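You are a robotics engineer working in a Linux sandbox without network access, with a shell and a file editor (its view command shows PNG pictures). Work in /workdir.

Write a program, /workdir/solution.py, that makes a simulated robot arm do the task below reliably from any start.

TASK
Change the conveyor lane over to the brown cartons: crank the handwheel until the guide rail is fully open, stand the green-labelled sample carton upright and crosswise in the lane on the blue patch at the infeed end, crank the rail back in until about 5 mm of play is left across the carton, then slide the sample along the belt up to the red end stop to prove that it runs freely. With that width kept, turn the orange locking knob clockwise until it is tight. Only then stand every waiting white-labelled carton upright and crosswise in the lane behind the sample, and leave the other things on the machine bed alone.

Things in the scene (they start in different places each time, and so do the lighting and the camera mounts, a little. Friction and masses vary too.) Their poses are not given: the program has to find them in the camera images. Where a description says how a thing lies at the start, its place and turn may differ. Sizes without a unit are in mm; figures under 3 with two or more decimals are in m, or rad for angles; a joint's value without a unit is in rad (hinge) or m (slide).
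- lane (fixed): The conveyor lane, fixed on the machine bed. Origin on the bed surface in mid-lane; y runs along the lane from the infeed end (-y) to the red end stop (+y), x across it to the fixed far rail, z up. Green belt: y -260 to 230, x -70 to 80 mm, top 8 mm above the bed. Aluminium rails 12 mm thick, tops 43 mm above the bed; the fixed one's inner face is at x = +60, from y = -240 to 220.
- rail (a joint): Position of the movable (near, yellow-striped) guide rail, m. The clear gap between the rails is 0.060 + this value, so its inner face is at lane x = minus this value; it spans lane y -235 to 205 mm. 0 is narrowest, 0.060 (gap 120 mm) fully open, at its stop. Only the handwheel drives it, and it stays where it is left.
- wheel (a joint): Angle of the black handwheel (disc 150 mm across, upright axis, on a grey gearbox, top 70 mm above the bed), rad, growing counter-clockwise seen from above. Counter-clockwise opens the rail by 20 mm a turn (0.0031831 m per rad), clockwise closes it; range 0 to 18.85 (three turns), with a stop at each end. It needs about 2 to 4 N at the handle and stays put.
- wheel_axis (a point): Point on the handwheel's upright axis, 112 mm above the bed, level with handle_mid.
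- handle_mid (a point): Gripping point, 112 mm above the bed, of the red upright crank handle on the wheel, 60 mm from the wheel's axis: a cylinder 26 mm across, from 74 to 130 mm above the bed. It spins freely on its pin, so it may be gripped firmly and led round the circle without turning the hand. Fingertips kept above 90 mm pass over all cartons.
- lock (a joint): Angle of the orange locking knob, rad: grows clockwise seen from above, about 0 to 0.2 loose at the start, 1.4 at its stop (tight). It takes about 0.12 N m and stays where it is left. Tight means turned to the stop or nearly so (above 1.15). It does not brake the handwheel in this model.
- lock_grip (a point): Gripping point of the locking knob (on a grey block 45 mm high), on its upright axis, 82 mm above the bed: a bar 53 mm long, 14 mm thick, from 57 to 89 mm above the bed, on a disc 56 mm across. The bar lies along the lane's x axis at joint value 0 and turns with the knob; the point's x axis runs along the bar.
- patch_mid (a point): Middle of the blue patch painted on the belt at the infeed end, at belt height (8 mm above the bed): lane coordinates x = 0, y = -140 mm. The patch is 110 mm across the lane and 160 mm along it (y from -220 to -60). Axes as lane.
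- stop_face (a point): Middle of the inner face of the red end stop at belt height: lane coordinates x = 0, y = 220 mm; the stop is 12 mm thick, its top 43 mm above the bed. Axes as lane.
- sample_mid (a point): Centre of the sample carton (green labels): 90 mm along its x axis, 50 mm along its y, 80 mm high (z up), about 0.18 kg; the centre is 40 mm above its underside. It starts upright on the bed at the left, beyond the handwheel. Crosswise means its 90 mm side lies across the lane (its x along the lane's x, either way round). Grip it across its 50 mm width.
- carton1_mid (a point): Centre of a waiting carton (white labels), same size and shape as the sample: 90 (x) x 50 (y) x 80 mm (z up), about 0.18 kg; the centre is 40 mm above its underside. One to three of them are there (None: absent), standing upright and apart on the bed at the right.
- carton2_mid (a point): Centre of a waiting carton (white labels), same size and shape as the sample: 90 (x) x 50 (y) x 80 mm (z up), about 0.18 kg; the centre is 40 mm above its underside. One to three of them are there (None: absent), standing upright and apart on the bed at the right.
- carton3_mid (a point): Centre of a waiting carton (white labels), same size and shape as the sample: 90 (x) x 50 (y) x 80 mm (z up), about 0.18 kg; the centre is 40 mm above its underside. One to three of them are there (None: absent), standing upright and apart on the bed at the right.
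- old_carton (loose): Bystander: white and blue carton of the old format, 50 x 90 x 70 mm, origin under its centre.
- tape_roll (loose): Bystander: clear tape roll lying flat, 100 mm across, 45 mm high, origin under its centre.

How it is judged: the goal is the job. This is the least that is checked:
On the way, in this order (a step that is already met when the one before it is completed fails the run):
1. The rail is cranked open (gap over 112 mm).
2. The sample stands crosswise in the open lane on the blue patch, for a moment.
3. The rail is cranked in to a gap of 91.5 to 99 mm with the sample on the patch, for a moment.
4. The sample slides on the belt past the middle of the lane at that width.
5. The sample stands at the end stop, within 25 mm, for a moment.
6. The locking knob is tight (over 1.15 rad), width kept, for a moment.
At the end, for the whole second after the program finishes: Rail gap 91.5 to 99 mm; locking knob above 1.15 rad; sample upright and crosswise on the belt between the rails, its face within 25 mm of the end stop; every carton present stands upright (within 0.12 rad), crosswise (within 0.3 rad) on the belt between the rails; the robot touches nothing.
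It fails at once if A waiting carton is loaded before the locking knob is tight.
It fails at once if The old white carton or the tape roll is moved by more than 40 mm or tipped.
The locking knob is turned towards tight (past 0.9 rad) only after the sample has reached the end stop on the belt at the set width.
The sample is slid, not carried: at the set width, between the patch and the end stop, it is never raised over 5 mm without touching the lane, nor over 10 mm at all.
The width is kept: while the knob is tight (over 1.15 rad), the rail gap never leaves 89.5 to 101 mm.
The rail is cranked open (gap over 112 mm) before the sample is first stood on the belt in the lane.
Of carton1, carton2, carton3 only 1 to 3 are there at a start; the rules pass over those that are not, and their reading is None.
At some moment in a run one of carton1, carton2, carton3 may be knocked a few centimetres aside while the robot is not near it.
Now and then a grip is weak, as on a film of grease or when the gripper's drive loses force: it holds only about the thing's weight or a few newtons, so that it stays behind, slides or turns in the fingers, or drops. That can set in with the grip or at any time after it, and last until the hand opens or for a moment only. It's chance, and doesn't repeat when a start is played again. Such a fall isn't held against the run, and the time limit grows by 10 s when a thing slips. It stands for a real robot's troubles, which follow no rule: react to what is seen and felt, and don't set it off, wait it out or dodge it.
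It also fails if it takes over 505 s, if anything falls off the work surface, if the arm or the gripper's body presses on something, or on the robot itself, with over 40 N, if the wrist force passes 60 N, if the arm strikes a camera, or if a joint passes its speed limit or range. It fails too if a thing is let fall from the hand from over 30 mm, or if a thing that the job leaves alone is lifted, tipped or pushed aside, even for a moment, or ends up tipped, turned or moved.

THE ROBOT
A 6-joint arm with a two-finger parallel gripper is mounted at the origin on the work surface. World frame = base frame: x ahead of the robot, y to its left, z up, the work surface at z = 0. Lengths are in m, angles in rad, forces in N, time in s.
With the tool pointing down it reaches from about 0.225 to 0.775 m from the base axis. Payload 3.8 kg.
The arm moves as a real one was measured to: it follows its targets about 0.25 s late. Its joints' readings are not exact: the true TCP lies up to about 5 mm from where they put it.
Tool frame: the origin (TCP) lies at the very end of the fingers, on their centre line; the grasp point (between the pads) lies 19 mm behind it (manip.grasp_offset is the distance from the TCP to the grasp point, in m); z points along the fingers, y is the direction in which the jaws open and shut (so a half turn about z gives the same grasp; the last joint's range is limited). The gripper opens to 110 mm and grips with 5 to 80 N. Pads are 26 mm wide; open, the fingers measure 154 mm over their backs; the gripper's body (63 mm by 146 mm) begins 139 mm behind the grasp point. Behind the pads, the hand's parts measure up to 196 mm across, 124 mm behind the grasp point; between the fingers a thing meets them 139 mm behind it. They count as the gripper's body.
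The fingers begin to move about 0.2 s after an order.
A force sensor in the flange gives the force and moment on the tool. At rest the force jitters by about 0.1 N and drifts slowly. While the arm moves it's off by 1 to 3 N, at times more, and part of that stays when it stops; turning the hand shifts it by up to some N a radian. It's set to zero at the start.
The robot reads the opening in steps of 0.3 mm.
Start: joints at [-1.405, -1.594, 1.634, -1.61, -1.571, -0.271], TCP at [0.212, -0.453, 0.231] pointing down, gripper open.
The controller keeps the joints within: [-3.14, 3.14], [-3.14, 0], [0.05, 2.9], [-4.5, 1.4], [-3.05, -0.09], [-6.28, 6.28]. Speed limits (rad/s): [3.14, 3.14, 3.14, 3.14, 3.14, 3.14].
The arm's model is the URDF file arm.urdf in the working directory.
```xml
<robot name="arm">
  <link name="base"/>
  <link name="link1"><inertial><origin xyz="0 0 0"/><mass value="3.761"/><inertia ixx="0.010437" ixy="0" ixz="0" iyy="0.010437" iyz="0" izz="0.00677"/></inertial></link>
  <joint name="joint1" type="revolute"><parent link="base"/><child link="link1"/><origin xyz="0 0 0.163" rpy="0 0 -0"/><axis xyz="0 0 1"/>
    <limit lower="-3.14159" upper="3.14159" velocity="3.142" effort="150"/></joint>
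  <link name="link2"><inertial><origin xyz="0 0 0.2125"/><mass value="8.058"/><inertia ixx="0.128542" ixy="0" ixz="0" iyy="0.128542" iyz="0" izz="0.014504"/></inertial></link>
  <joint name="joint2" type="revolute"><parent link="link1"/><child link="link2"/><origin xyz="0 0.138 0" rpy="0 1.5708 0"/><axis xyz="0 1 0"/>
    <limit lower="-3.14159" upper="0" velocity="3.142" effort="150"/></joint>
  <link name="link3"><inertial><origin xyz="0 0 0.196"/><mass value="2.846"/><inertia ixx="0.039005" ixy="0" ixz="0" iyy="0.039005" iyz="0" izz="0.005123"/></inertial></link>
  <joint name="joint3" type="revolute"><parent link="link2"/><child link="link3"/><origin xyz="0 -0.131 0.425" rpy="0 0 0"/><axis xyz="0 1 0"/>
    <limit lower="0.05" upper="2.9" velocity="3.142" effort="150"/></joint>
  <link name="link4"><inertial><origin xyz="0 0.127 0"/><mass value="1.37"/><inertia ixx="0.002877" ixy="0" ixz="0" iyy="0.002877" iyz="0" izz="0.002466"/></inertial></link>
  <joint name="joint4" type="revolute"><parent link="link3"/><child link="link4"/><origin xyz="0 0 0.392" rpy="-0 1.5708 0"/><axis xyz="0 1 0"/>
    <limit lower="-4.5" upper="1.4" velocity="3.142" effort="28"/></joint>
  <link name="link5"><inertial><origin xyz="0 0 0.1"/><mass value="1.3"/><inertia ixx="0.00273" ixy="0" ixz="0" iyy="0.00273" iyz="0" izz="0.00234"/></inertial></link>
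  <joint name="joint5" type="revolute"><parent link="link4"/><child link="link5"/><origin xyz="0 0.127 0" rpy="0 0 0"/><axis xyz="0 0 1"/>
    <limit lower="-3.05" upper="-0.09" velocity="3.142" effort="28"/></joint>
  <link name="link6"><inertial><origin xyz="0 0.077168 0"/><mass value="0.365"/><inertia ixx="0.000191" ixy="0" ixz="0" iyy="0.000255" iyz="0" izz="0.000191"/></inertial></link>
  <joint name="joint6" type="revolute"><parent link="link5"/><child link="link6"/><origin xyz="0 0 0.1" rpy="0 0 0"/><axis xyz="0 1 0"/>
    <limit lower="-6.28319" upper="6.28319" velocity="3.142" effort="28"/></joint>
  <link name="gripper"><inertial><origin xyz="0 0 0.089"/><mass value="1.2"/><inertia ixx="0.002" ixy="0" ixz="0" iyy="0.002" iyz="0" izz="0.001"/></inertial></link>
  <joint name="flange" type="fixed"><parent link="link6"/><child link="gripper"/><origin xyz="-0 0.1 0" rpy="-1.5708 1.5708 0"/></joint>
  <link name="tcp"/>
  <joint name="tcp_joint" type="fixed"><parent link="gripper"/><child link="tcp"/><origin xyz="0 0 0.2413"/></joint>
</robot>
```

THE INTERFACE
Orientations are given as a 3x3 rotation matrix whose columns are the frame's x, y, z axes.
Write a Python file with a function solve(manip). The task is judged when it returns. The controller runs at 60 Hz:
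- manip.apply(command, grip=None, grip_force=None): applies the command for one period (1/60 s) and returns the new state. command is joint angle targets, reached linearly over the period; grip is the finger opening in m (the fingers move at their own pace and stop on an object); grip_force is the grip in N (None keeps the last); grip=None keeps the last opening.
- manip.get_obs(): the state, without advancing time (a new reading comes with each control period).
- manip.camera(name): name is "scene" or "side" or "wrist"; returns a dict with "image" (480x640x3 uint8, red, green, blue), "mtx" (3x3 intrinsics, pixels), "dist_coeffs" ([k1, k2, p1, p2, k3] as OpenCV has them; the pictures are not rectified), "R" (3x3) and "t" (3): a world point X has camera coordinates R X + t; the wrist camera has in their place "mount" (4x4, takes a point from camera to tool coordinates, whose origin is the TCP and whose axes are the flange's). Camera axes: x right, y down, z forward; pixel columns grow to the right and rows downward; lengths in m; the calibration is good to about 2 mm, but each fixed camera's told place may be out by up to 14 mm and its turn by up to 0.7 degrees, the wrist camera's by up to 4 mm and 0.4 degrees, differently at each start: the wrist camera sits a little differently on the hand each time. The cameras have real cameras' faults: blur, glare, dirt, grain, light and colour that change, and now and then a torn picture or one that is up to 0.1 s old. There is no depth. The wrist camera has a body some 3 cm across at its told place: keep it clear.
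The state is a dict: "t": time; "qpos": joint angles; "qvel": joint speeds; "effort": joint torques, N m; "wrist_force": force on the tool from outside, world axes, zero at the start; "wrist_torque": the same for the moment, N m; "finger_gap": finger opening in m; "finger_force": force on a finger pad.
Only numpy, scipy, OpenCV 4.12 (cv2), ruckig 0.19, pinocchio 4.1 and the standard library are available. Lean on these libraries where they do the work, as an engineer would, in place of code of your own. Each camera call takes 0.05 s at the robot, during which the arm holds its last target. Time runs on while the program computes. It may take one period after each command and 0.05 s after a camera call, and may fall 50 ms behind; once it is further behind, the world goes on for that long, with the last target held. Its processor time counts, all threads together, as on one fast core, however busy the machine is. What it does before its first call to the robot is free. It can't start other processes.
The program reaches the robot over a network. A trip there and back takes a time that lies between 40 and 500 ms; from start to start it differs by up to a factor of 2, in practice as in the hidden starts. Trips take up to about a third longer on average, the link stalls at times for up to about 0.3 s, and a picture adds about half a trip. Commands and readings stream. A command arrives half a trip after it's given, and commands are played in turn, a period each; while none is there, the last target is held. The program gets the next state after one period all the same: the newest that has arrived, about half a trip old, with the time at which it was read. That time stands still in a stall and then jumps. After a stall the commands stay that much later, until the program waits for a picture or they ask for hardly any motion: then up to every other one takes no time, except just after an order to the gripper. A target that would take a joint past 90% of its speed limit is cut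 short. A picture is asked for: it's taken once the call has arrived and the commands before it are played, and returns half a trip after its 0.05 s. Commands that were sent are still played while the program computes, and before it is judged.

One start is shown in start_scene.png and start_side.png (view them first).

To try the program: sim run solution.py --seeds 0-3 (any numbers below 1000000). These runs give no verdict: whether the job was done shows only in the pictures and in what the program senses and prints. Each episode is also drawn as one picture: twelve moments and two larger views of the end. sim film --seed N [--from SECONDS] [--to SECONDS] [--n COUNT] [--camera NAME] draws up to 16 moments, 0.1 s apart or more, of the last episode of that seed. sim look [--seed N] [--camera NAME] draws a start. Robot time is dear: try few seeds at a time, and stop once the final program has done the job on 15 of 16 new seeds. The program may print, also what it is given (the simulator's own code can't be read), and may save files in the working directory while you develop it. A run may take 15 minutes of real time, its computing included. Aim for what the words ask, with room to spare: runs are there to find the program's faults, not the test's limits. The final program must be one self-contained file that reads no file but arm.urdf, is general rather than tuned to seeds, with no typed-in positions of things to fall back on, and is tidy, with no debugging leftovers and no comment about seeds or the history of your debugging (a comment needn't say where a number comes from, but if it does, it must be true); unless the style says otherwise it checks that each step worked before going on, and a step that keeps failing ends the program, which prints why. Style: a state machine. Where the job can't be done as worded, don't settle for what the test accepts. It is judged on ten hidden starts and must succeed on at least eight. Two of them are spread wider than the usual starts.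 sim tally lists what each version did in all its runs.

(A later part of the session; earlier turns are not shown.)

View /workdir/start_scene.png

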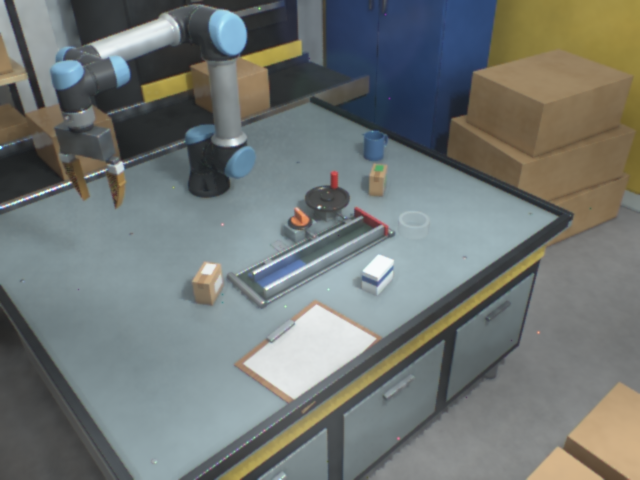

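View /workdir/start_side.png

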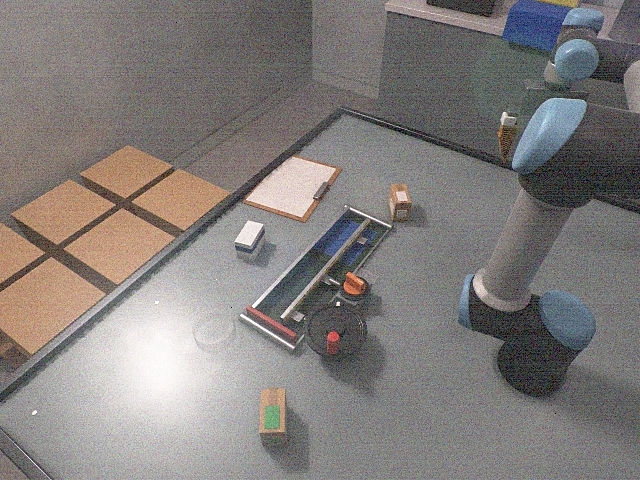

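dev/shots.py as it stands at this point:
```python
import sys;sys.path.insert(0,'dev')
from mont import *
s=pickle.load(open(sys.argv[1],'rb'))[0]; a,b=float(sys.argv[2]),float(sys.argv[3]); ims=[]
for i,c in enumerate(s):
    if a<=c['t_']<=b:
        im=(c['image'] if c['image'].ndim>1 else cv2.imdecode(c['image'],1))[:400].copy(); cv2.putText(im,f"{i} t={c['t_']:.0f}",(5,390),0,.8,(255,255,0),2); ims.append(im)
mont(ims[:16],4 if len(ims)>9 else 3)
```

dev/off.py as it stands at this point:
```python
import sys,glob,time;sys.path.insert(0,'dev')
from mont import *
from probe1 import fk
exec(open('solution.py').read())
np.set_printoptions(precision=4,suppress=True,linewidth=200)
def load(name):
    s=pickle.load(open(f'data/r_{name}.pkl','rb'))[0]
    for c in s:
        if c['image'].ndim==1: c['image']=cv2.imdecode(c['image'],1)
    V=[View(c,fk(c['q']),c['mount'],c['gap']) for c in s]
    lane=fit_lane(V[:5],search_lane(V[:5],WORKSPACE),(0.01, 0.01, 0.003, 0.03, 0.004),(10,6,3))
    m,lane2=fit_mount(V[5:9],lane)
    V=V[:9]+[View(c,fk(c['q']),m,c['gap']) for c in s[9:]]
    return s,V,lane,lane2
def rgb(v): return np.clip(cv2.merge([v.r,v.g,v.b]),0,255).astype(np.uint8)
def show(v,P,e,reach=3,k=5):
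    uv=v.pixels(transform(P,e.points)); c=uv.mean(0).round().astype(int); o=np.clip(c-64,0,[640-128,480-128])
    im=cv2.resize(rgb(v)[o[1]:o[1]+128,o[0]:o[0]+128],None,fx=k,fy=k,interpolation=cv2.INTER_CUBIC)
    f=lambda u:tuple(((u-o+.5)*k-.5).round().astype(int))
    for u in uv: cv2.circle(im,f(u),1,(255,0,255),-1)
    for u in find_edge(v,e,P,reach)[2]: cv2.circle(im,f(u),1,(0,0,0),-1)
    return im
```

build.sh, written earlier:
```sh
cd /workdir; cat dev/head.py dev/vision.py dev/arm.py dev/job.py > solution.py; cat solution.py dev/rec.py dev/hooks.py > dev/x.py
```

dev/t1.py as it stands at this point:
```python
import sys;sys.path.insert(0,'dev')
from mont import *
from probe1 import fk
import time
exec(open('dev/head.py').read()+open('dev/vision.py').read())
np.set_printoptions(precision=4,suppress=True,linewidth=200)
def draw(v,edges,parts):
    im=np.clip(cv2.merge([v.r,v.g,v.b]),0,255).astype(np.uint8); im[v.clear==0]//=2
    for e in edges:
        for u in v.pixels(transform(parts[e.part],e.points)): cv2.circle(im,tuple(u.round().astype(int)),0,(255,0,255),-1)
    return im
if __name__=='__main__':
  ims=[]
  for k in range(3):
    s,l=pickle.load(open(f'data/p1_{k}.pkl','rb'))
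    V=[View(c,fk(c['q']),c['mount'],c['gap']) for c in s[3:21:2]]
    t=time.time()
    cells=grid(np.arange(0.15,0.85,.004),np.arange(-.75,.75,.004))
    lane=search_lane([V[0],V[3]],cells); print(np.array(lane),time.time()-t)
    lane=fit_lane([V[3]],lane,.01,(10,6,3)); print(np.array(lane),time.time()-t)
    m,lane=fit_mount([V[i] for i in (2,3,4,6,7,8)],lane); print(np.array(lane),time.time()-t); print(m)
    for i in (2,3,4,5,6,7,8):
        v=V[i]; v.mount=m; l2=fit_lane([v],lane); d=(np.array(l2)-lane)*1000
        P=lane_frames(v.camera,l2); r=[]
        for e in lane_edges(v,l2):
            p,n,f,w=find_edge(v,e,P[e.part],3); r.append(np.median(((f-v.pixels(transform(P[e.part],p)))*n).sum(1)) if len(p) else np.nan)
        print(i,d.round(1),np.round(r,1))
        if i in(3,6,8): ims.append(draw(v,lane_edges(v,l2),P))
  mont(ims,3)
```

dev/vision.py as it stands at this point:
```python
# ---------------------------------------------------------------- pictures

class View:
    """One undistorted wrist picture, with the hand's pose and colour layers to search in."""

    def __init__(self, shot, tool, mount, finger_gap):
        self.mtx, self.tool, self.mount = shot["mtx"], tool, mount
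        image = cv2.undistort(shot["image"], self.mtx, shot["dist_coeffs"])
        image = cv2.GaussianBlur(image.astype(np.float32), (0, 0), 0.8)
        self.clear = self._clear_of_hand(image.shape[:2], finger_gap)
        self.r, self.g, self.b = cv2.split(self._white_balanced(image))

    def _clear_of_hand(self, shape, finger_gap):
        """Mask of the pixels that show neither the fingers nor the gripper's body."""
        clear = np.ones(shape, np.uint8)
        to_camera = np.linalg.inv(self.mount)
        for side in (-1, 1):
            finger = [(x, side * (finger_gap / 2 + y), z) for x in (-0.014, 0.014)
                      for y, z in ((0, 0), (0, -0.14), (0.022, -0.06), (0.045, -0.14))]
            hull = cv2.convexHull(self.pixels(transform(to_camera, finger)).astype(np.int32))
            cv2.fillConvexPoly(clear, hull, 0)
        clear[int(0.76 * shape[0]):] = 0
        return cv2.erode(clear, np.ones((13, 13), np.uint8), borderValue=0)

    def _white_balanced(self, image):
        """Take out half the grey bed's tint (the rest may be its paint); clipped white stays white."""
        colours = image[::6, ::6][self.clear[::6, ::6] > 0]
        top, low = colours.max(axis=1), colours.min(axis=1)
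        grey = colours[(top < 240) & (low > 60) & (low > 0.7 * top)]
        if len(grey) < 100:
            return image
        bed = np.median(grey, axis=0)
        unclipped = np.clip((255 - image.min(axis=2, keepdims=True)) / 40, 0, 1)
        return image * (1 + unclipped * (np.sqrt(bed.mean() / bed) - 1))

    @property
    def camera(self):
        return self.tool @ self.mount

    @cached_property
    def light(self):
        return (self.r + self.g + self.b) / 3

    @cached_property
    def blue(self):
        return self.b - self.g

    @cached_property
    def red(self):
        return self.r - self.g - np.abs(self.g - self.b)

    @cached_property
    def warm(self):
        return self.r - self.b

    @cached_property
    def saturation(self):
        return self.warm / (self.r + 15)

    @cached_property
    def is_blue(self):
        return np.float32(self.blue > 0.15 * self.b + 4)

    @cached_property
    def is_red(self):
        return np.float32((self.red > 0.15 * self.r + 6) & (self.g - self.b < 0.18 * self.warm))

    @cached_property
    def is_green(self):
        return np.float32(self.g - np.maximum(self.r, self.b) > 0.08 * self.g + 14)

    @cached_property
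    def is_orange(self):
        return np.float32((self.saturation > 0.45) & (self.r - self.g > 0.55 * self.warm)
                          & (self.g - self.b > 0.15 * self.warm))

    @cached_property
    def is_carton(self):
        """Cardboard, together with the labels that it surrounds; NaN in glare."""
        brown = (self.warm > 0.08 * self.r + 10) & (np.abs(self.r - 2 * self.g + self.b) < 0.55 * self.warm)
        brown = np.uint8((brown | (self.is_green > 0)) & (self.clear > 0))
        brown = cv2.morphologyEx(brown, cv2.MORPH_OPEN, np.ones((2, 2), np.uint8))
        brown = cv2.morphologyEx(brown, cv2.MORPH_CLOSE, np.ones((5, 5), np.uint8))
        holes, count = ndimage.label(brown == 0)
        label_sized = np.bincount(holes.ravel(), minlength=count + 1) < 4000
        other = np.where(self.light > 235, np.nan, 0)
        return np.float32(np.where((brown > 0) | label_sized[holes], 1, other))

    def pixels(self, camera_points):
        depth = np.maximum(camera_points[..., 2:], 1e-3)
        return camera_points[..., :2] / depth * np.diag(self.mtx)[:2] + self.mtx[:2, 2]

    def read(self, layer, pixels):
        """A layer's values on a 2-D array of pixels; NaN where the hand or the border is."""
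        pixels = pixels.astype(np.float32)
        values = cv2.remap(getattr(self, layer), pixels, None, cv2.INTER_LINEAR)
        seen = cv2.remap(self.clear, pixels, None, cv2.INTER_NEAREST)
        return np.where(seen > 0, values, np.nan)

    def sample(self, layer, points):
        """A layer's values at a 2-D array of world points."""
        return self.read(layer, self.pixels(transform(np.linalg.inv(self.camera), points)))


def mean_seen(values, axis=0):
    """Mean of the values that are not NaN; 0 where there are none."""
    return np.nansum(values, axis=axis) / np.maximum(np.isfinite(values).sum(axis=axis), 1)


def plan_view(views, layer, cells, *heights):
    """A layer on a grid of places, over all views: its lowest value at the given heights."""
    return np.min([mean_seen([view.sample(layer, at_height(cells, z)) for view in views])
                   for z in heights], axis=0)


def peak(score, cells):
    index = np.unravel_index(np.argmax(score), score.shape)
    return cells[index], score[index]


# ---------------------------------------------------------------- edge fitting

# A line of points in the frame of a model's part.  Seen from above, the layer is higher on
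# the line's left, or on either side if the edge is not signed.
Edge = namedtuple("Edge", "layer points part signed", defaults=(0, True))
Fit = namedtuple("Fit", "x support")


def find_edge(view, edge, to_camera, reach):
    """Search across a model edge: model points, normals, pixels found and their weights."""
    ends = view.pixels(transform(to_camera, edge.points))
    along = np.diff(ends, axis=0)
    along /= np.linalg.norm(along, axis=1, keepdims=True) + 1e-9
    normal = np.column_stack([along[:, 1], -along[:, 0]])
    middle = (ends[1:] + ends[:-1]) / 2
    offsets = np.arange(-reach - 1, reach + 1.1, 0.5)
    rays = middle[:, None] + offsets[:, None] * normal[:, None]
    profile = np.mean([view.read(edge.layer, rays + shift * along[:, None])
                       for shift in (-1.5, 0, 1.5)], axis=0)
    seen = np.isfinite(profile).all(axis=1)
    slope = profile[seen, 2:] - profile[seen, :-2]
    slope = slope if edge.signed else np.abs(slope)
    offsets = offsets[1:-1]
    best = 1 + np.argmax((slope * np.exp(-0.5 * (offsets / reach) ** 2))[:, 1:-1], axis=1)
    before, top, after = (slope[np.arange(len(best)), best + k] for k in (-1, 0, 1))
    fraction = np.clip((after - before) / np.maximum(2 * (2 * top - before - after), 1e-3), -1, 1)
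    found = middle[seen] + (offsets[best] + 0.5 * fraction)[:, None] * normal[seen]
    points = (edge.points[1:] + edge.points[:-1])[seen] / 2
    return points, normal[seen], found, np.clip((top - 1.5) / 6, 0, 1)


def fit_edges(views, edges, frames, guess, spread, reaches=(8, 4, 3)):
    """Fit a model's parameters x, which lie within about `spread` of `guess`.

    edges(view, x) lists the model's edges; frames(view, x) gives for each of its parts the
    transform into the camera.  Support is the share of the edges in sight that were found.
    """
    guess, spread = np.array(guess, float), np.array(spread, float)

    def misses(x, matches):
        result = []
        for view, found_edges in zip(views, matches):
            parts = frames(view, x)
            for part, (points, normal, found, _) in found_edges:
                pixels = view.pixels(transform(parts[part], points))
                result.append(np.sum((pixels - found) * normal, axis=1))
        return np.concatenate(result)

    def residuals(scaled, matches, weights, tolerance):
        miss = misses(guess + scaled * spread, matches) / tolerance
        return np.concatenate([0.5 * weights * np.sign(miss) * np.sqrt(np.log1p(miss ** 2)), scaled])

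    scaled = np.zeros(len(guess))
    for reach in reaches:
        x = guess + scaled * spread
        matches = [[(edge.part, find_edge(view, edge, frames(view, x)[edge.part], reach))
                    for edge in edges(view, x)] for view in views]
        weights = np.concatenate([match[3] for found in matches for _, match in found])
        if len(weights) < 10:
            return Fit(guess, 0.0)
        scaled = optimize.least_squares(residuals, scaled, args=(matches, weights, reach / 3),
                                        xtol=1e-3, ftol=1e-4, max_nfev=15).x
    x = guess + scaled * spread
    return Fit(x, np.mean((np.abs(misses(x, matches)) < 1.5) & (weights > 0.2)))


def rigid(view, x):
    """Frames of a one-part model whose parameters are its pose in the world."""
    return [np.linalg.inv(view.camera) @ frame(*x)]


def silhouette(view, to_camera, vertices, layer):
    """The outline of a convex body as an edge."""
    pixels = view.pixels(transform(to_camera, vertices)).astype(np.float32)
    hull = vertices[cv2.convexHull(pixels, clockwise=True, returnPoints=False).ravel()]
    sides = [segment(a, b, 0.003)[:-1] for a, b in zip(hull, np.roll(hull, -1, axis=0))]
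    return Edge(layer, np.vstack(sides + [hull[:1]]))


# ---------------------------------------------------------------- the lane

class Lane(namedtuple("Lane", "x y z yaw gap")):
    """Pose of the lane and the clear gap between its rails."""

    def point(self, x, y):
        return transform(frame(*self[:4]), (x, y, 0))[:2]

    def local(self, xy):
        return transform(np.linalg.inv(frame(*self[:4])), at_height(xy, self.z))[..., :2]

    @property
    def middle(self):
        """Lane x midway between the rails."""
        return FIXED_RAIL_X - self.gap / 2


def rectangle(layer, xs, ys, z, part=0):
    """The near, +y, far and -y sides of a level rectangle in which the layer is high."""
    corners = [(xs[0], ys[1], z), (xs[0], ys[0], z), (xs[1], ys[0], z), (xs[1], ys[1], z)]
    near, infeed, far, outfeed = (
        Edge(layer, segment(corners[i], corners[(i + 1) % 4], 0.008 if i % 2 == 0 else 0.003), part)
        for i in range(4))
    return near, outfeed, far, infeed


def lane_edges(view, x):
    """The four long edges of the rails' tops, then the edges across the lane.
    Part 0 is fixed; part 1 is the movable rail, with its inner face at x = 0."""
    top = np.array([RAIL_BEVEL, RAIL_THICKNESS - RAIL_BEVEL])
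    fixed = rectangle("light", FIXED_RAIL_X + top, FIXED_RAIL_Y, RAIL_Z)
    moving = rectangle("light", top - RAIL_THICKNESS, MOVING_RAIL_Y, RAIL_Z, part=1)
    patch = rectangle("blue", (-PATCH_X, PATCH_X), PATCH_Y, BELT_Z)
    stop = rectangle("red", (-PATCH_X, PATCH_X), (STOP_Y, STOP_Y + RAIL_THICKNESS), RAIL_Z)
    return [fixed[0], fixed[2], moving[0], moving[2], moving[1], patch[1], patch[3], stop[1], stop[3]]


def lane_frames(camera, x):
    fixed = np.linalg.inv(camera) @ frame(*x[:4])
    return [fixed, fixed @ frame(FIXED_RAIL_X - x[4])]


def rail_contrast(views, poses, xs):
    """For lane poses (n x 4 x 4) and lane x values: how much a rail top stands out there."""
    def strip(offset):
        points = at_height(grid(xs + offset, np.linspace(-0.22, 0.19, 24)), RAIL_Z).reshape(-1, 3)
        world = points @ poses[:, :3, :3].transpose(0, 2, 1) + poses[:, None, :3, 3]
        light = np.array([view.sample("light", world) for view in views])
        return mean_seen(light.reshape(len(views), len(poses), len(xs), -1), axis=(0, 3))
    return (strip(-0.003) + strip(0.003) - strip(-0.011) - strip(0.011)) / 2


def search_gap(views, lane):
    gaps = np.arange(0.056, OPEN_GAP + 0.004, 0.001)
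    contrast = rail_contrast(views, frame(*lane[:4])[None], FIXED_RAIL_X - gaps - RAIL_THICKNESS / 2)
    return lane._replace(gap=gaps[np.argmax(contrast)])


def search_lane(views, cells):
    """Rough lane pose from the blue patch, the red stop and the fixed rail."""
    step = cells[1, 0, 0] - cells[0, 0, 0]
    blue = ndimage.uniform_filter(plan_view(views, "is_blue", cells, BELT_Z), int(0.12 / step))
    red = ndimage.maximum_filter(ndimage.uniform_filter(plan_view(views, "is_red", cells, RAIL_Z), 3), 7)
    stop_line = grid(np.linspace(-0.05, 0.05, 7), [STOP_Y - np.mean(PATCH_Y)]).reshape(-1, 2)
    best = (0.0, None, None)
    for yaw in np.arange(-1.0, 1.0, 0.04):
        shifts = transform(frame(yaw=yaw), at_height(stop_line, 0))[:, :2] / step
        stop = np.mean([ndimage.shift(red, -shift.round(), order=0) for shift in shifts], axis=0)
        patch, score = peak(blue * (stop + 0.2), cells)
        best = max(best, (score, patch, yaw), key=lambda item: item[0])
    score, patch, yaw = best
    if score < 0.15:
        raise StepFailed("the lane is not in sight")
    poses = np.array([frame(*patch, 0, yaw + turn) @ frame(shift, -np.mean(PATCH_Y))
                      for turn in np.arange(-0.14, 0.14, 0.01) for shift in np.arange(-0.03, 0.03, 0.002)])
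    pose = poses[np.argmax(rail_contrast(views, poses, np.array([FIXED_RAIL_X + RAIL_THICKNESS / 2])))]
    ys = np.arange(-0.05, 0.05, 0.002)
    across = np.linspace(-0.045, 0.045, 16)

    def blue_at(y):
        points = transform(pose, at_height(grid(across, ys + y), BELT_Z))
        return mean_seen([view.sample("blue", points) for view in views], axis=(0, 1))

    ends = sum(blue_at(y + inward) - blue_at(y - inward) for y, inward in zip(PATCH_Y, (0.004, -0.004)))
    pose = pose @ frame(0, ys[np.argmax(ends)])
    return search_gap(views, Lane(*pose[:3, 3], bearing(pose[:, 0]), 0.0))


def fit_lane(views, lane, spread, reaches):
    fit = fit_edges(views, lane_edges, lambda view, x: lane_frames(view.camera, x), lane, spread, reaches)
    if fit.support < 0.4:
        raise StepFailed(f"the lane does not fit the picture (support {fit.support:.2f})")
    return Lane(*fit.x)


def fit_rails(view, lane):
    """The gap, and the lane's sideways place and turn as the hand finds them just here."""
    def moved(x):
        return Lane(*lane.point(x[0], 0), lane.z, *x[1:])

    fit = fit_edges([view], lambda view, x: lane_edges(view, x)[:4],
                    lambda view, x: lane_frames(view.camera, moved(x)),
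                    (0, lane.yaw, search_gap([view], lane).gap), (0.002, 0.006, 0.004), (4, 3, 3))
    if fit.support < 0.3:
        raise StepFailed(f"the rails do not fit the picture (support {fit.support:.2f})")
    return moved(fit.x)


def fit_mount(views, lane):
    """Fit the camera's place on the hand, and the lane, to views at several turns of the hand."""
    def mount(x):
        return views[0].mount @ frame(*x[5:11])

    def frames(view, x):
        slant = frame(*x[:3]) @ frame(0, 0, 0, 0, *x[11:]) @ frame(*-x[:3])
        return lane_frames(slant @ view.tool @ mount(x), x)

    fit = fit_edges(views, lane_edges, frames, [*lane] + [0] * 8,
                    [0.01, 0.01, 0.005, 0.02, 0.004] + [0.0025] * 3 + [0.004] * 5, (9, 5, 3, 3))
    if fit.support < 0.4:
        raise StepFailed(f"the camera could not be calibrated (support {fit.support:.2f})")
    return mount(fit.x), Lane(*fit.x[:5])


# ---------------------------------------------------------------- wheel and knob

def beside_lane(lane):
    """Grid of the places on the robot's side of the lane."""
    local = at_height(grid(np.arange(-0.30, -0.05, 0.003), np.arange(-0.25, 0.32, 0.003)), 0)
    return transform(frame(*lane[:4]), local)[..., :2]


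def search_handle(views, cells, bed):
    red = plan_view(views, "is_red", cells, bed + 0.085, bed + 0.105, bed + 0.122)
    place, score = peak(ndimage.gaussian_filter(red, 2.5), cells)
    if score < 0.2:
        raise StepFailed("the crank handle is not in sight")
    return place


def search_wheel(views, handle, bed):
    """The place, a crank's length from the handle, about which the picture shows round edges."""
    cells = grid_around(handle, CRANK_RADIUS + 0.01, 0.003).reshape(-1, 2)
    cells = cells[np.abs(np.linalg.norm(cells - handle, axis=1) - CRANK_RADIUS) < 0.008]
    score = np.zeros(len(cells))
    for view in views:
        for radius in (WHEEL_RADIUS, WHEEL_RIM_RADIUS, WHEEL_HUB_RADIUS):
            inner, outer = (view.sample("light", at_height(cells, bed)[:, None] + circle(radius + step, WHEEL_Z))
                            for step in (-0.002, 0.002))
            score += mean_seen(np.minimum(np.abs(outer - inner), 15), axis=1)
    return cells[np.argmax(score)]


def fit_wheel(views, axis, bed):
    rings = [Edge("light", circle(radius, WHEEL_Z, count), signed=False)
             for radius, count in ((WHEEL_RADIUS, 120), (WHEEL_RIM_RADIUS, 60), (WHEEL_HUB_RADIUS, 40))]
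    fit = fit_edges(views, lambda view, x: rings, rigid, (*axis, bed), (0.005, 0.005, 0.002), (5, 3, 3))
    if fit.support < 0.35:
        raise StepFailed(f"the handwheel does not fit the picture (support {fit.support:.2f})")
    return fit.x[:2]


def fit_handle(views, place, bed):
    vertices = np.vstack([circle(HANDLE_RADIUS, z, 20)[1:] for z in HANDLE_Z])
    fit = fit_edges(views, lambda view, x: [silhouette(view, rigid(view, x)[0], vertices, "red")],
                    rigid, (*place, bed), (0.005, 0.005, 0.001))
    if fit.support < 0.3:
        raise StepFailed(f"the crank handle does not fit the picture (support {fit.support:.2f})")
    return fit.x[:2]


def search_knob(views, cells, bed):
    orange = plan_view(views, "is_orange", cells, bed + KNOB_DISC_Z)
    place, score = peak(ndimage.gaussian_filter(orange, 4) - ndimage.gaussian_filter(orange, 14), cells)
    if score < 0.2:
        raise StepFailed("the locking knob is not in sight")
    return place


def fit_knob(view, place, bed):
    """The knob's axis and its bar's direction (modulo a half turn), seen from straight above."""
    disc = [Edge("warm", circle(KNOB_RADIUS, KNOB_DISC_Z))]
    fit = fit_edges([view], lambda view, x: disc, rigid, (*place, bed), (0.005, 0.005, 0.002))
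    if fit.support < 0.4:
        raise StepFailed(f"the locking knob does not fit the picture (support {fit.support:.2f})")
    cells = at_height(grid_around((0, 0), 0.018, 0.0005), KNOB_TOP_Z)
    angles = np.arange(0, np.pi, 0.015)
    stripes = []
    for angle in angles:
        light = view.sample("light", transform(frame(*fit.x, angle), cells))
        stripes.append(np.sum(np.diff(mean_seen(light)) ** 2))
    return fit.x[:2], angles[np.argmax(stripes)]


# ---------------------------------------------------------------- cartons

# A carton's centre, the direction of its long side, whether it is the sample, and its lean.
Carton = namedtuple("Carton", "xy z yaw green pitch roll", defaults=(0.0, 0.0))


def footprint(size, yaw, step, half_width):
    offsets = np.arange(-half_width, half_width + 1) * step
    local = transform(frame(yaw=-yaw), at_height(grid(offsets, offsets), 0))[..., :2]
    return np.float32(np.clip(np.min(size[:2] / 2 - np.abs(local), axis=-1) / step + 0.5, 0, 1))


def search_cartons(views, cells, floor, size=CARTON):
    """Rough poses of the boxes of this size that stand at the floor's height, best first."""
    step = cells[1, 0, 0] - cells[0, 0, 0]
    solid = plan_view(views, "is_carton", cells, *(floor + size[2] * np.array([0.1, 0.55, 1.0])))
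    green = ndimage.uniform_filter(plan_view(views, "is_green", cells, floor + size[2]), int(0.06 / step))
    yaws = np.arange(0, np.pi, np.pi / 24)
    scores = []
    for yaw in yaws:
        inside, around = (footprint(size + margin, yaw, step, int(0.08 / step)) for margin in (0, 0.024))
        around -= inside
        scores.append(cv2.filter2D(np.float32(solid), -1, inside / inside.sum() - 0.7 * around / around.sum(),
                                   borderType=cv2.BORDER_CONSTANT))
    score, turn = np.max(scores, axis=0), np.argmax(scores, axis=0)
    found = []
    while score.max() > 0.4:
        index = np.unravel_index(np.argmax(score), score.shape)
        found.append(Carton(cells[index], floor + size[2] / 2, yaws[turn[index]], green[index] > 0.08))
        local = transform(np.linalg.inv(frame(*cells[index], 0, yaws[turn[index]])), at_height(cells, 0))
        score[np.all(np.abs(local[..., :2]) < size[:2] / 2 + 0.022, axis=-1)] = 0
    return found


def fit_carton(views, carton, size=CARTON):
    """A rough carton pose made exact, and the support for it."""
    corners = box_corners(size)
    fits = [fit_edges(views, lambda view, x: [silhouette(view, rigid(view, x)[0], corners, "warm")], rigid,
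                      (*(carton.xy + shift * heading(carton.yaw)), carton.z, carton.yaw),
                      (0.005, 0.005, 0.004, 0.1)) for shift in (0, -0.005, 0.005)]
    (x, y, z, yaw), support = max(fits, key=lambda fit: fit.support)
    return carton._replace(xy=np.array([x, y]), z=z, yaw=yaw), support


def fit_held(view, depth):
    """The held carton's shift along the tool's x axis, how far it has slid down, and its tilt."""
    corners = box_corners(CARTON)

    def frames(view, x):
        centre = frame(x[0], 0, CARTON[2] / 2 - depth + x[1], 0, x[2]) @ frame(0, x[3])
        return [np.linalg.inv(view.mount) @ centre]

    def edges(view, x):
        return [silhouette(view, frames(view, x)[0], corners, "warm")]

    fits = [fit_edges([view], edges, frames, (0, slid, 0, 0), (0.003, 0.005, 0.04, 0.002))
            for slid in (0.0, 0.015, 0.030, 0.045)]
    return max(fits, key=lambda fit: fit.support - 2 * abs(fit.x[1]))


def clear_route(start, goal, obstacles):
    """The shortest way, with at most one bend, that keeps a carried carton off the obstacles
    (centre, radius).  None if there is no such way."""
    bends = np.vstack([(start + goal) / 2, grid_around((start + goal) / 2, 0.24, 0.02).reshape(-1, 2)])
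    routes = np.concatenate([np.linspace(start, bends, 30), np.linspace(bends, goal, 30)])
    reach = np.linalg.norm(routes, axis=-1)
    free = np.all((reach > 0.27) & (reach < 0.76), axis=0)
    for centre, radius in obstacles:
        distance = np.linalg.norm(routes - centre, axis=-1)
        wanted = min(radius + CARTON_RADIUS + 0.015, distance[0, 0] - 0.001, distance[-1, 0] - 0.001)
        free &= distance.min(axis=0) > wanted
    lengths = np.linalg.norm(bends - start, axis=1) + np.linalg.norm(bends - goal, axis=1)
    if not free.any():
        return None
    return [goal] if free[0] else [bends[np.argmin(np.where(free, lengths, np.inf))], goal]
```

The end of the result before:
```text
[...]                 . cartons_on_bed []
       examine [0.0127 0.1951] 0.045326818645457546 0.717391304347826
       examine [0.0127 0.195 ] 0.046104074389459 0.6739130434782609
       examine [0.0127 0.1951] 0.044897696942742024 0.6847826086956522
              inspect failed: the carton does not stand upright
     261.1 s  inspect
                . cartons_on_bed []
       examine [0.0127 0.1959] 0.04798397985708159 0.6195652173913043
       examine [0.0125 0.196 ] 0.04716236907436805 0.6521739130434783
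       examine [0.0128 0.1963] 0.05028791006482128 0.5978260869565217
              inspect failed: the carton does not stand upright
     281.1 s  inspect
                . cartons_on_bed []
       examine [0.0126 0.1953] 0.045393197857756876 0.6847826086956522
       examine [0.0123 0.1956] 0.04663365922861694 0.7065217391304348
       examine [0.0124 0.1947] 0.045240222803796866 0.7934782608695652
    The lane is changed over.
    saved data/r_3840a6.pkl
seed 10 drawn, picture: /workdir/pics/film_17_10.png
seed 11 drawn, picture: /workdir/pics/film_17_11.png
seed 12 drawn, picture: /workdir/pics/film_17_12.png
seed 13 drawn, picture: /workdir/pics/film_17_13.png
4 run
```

```bash
cd /workdir; python3 dev/shots.py data/r_0a73a1.pkl 74 95
```

View /workdir/m.png

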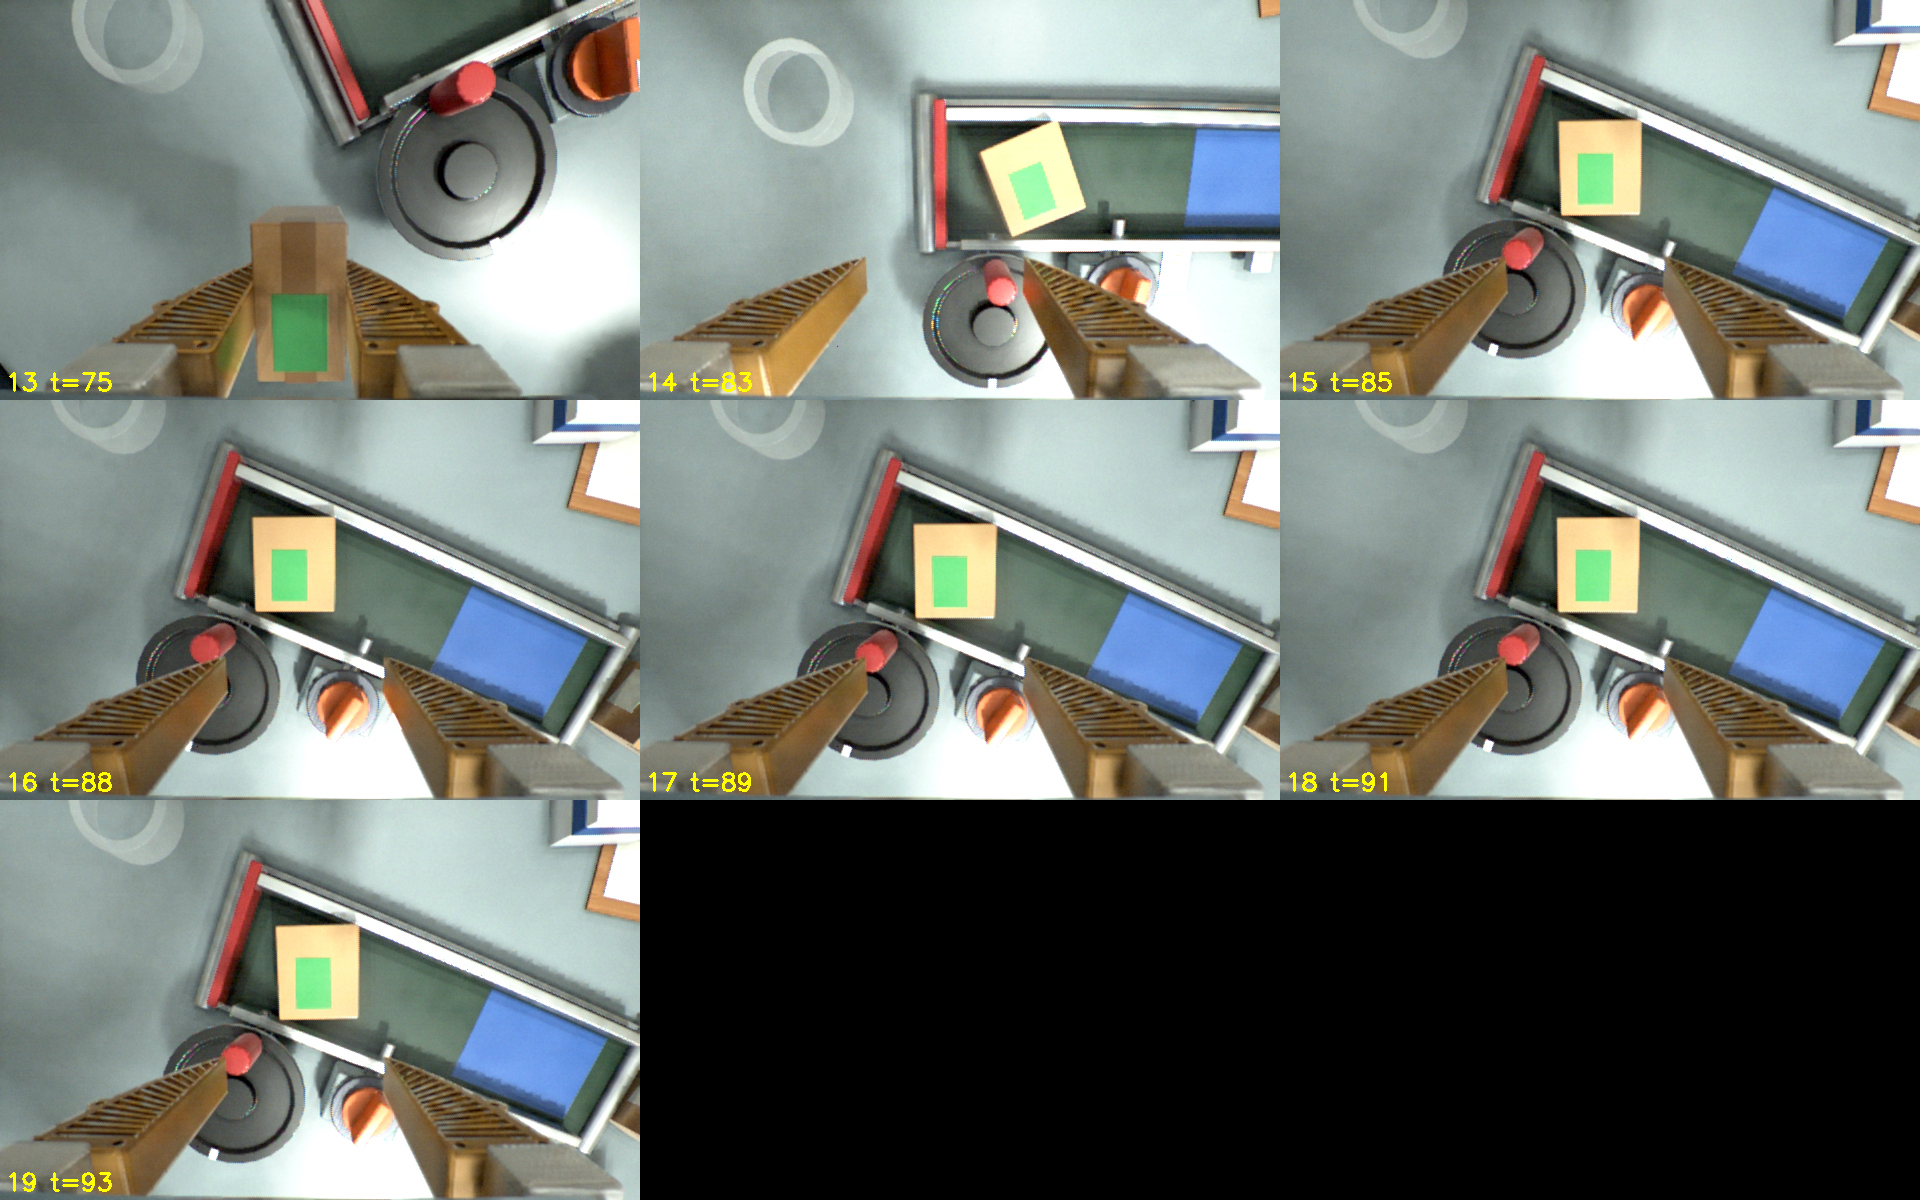

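```bash
cd /workdir; python3 - <<'E'
s=open('dev/vision.py').read()
s=s.replace('''    @cached_property
    def saturation(self):
        return self.warm / (self.r + 15)
''','''    @cached_property
    def tan(self):
        """High on cardboard; low on grey, green and red."""
        return np.minimum(self.warm, 2.2 * (self.g - self.b))
''').replace("(self.saturation > 0.45)","(self.warm > 0.45 * self.r + 7)").replace('corners, "warm")','corners, "tan")')
open('dev/vision.py','w').write(s)
E
sh dev/build.sh; cat > dev/t7.py <<'E'
from off import *
ims=[]
for n in sys.argv[1:]:
    s,V,l0,lane=load(n); out=[]
    for c in search_cartons(V[:5],WORKSPACE,l0.z):
        c,sup=fit_carton(V[:5],c); F=frame(*c.xy,c.z,c.yaw); row=[]
        for side in (1,-1):
            g=grid(np.linspace(.05,-.05,150),np.linspace(-.05,.05,150)); P=transform(F,np.stack([g[...,1],np.full(g.shape[:2],side*.025),g[...,0]],-1))
            v=max(V[:9],key=lambda v:np.isfinite(v.sample('light',P)).mean()**3*(lambda d:side*d[1]/np.linalg.norm(d))(transform(np.linalg.inv(F),v.camera[:3,3])))
            im=np.nan_to_num(np.dstack([v.sample(k,P) for k in 'rgb'])).clip(0,255).astype(np.uint8); im[75,::4]=(255,0,255); im[[15,135],::4]=(0,255,255); ims.append(im)
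    for i,(c,v) in enumerate(zip(s,V)):
        if i<9: continue
        if c['gap']<.06:
            f=fit_held(v,.055); out.append(f'H{f.x[0]*1000:.1f}/{f.x[1]*1000:.0f}/{f.x[2]:.2f}/{f.support:.2f}')
        elif v.tool[2,3]<.25:
            xy=v.camera[:2,3]
            for k in search_cartons([v],grid_around(xy,.16,.003),lane.z):
                c2,sup=fit_carton([v],k)
                if np.linalg.norm(c2.xy-xy)<.03 and np.linalg.norm(lane.local(xy)-(-.115,.03))>.03: out.append(f'{lane.local(c2.xy)[1]:.2f}:{sup:.2f}')
    print(n,*out)
mont(ims,12)
E
python3 dev/t7.py ffdffa 3840a6 2d5866 s15 6206a4 787fdb f57431
```

View /workdir/m.png

```text
ffdffa 0.36:1.00 H1.6/3/-0.01/0.89 H0.6/3/-0.01/1.00 -0.14:1.00 -0.14:0.95 0.19:1.00 0.20:0.98 0.20:1.00 0.19:0.98 0.19:0.99 0.19:1.00 0.20:0.99 0.20:0.96 0.20:0.99 0.19:1.00 0.19:1.00 0.19:0.92 0.20:1.00 0.19:1.00 -0.26:1.00 H0.7/2/-0.01/1.00 -0.07:1.00 H0.5/4/-0.04/0.86 H0.2/-0/-0.01/0.90 0.08:0.91 -0.18:1.00 0.20:1.00 0.20:0.96 0.19:1.00 0.20:0.98 -0.18:1.00 0.08:0.92 0.20:1.00 0.20:0.99 0.20:0.98 0.20:1.00 -0.18:0.99 0.08:0.95 0.20:0.99 0.19:1.00 0.20:0.97 0.19:0.98 -0.18:1.00 0.08:0.95 0.20:1.00
3840a6 0.37:1.00 H1.0/2/-0.01/1.00 0.15:0.99 0.15:0.99 H0.2/1/-0.03/0.96 H0.5/3/-0.02/1.00 -0.14:1.00 -0.14:1.00 0.20:1.00 0.20:1.00 0.20:1.00 0.20:0.97 -0.36:0.96 H0.7/3/-0.01/1.00 H-0.3/-0/-0.02/0.94 0.08:0.92 -0.16:0.98 H1.4/5/-0.01/1.00 H-0.0/2/-0.02/0.97 -0.04:0.92 -0.04:0.91 0.08:0.95 0.20:0.99 0.20:0.97 0.20:1.00 0.20:0.99 -0.04:0.95 0.08:0.96 0.20:1.00 0.20:1.00 0.20:1.00 0.20:0.99 -0.04:0.87 0.08:0.91 0.20:1.00 0.20:1.00 0.20:1.00 0.20:1.00
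2d5866 0.34:1.00 H1.5/6/-0.02/0.94 H0.2/0/-0.00/1.00 -0.14:1.00 -0.14:0.99 0.20:1.00 0.20:0.99 0.20:0.92 -0.37:1.00 H-0.2/0/-0.01/1.00 H-0.2/-2/-0.01/0.97 0.08:0.96 0.08:0.93 0.20:1.00 0.20:0.91
s15 0.32:0.98 H0.5/27/-0.01/1.00 0.32:1.00 H0.1/4/-0.01/1.00 H-0.3/3/-0.01/1.00 -0.14:1.00 -0.14:0.99 -0.14:1.00 0.19:0.97 -0.23:1.00 H-0.1/2/-0.01/0.99 H-0.2/1/-0.01/1.00 0.09:0.98 -0.31:1.00 H-0.4/4/-0.01/1.00 H-0.3/2/-0.00/0.86 -0.00:0.99 -0.00:0.98 0.09:0.96 0.20:1.00 -0.00:0.98 0.09:0.92 0.20:1.00
6206a4 0.32:1.00 H0.4/3/-0.01/1.00 H-0.2/2/-0.01/1.00 -0.14:1.00 -0.14:0.96 0.20:1.00 -0.35:0.97 H0.6/1/-0.02/0.95 H-0.4/1/-0.02/1.00 0.09:1.00 -0.29:0.98 H0.3/4/-0.01/1.00 H-0.4/2/-0.01/1.00 -0.01:1.00 -0.24:1.00 H0.4/4/-0.01/1.00 H-0.2/2/-0.01/1.00 -0.10:0.96 -0.10:0.96 -0.01:0.97 0.09:1.00 0.20:1.00
787fdb 0.32:1.00 H0.8/6/-0.02/1.00 H0.6/4/-0.01/1.00 -0.14:1.00 -0.14:1.00 0.19:1.00 -0.13:1.00 H0.5/5/-0.02/1.00 H0.0/3/-0.03/0.91 0.09:0.99 -0.33:0.98 H1.9/2/-0.01/0.88 H0.6/1/-0.01/1.00 -0.01:1.00 -0.00:1.00 0.09:1.00 0.20:1.00
f57431 0.32:0.98 H0.8/4/-0.02/1.00 H0.7/9/-0.00/1.00 -0.14:1.00 -0.14:1.00 0.20:1.00 -0.30:1.00 H0.6/3/-0.02/0.99 H0.2/-1/-0.00/0.99 0.09:0.87 -0.30:1.00 H0.4/3/-0.02/1.00 H0.5/0/-0.01/1.00 -0.01:0.96
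```

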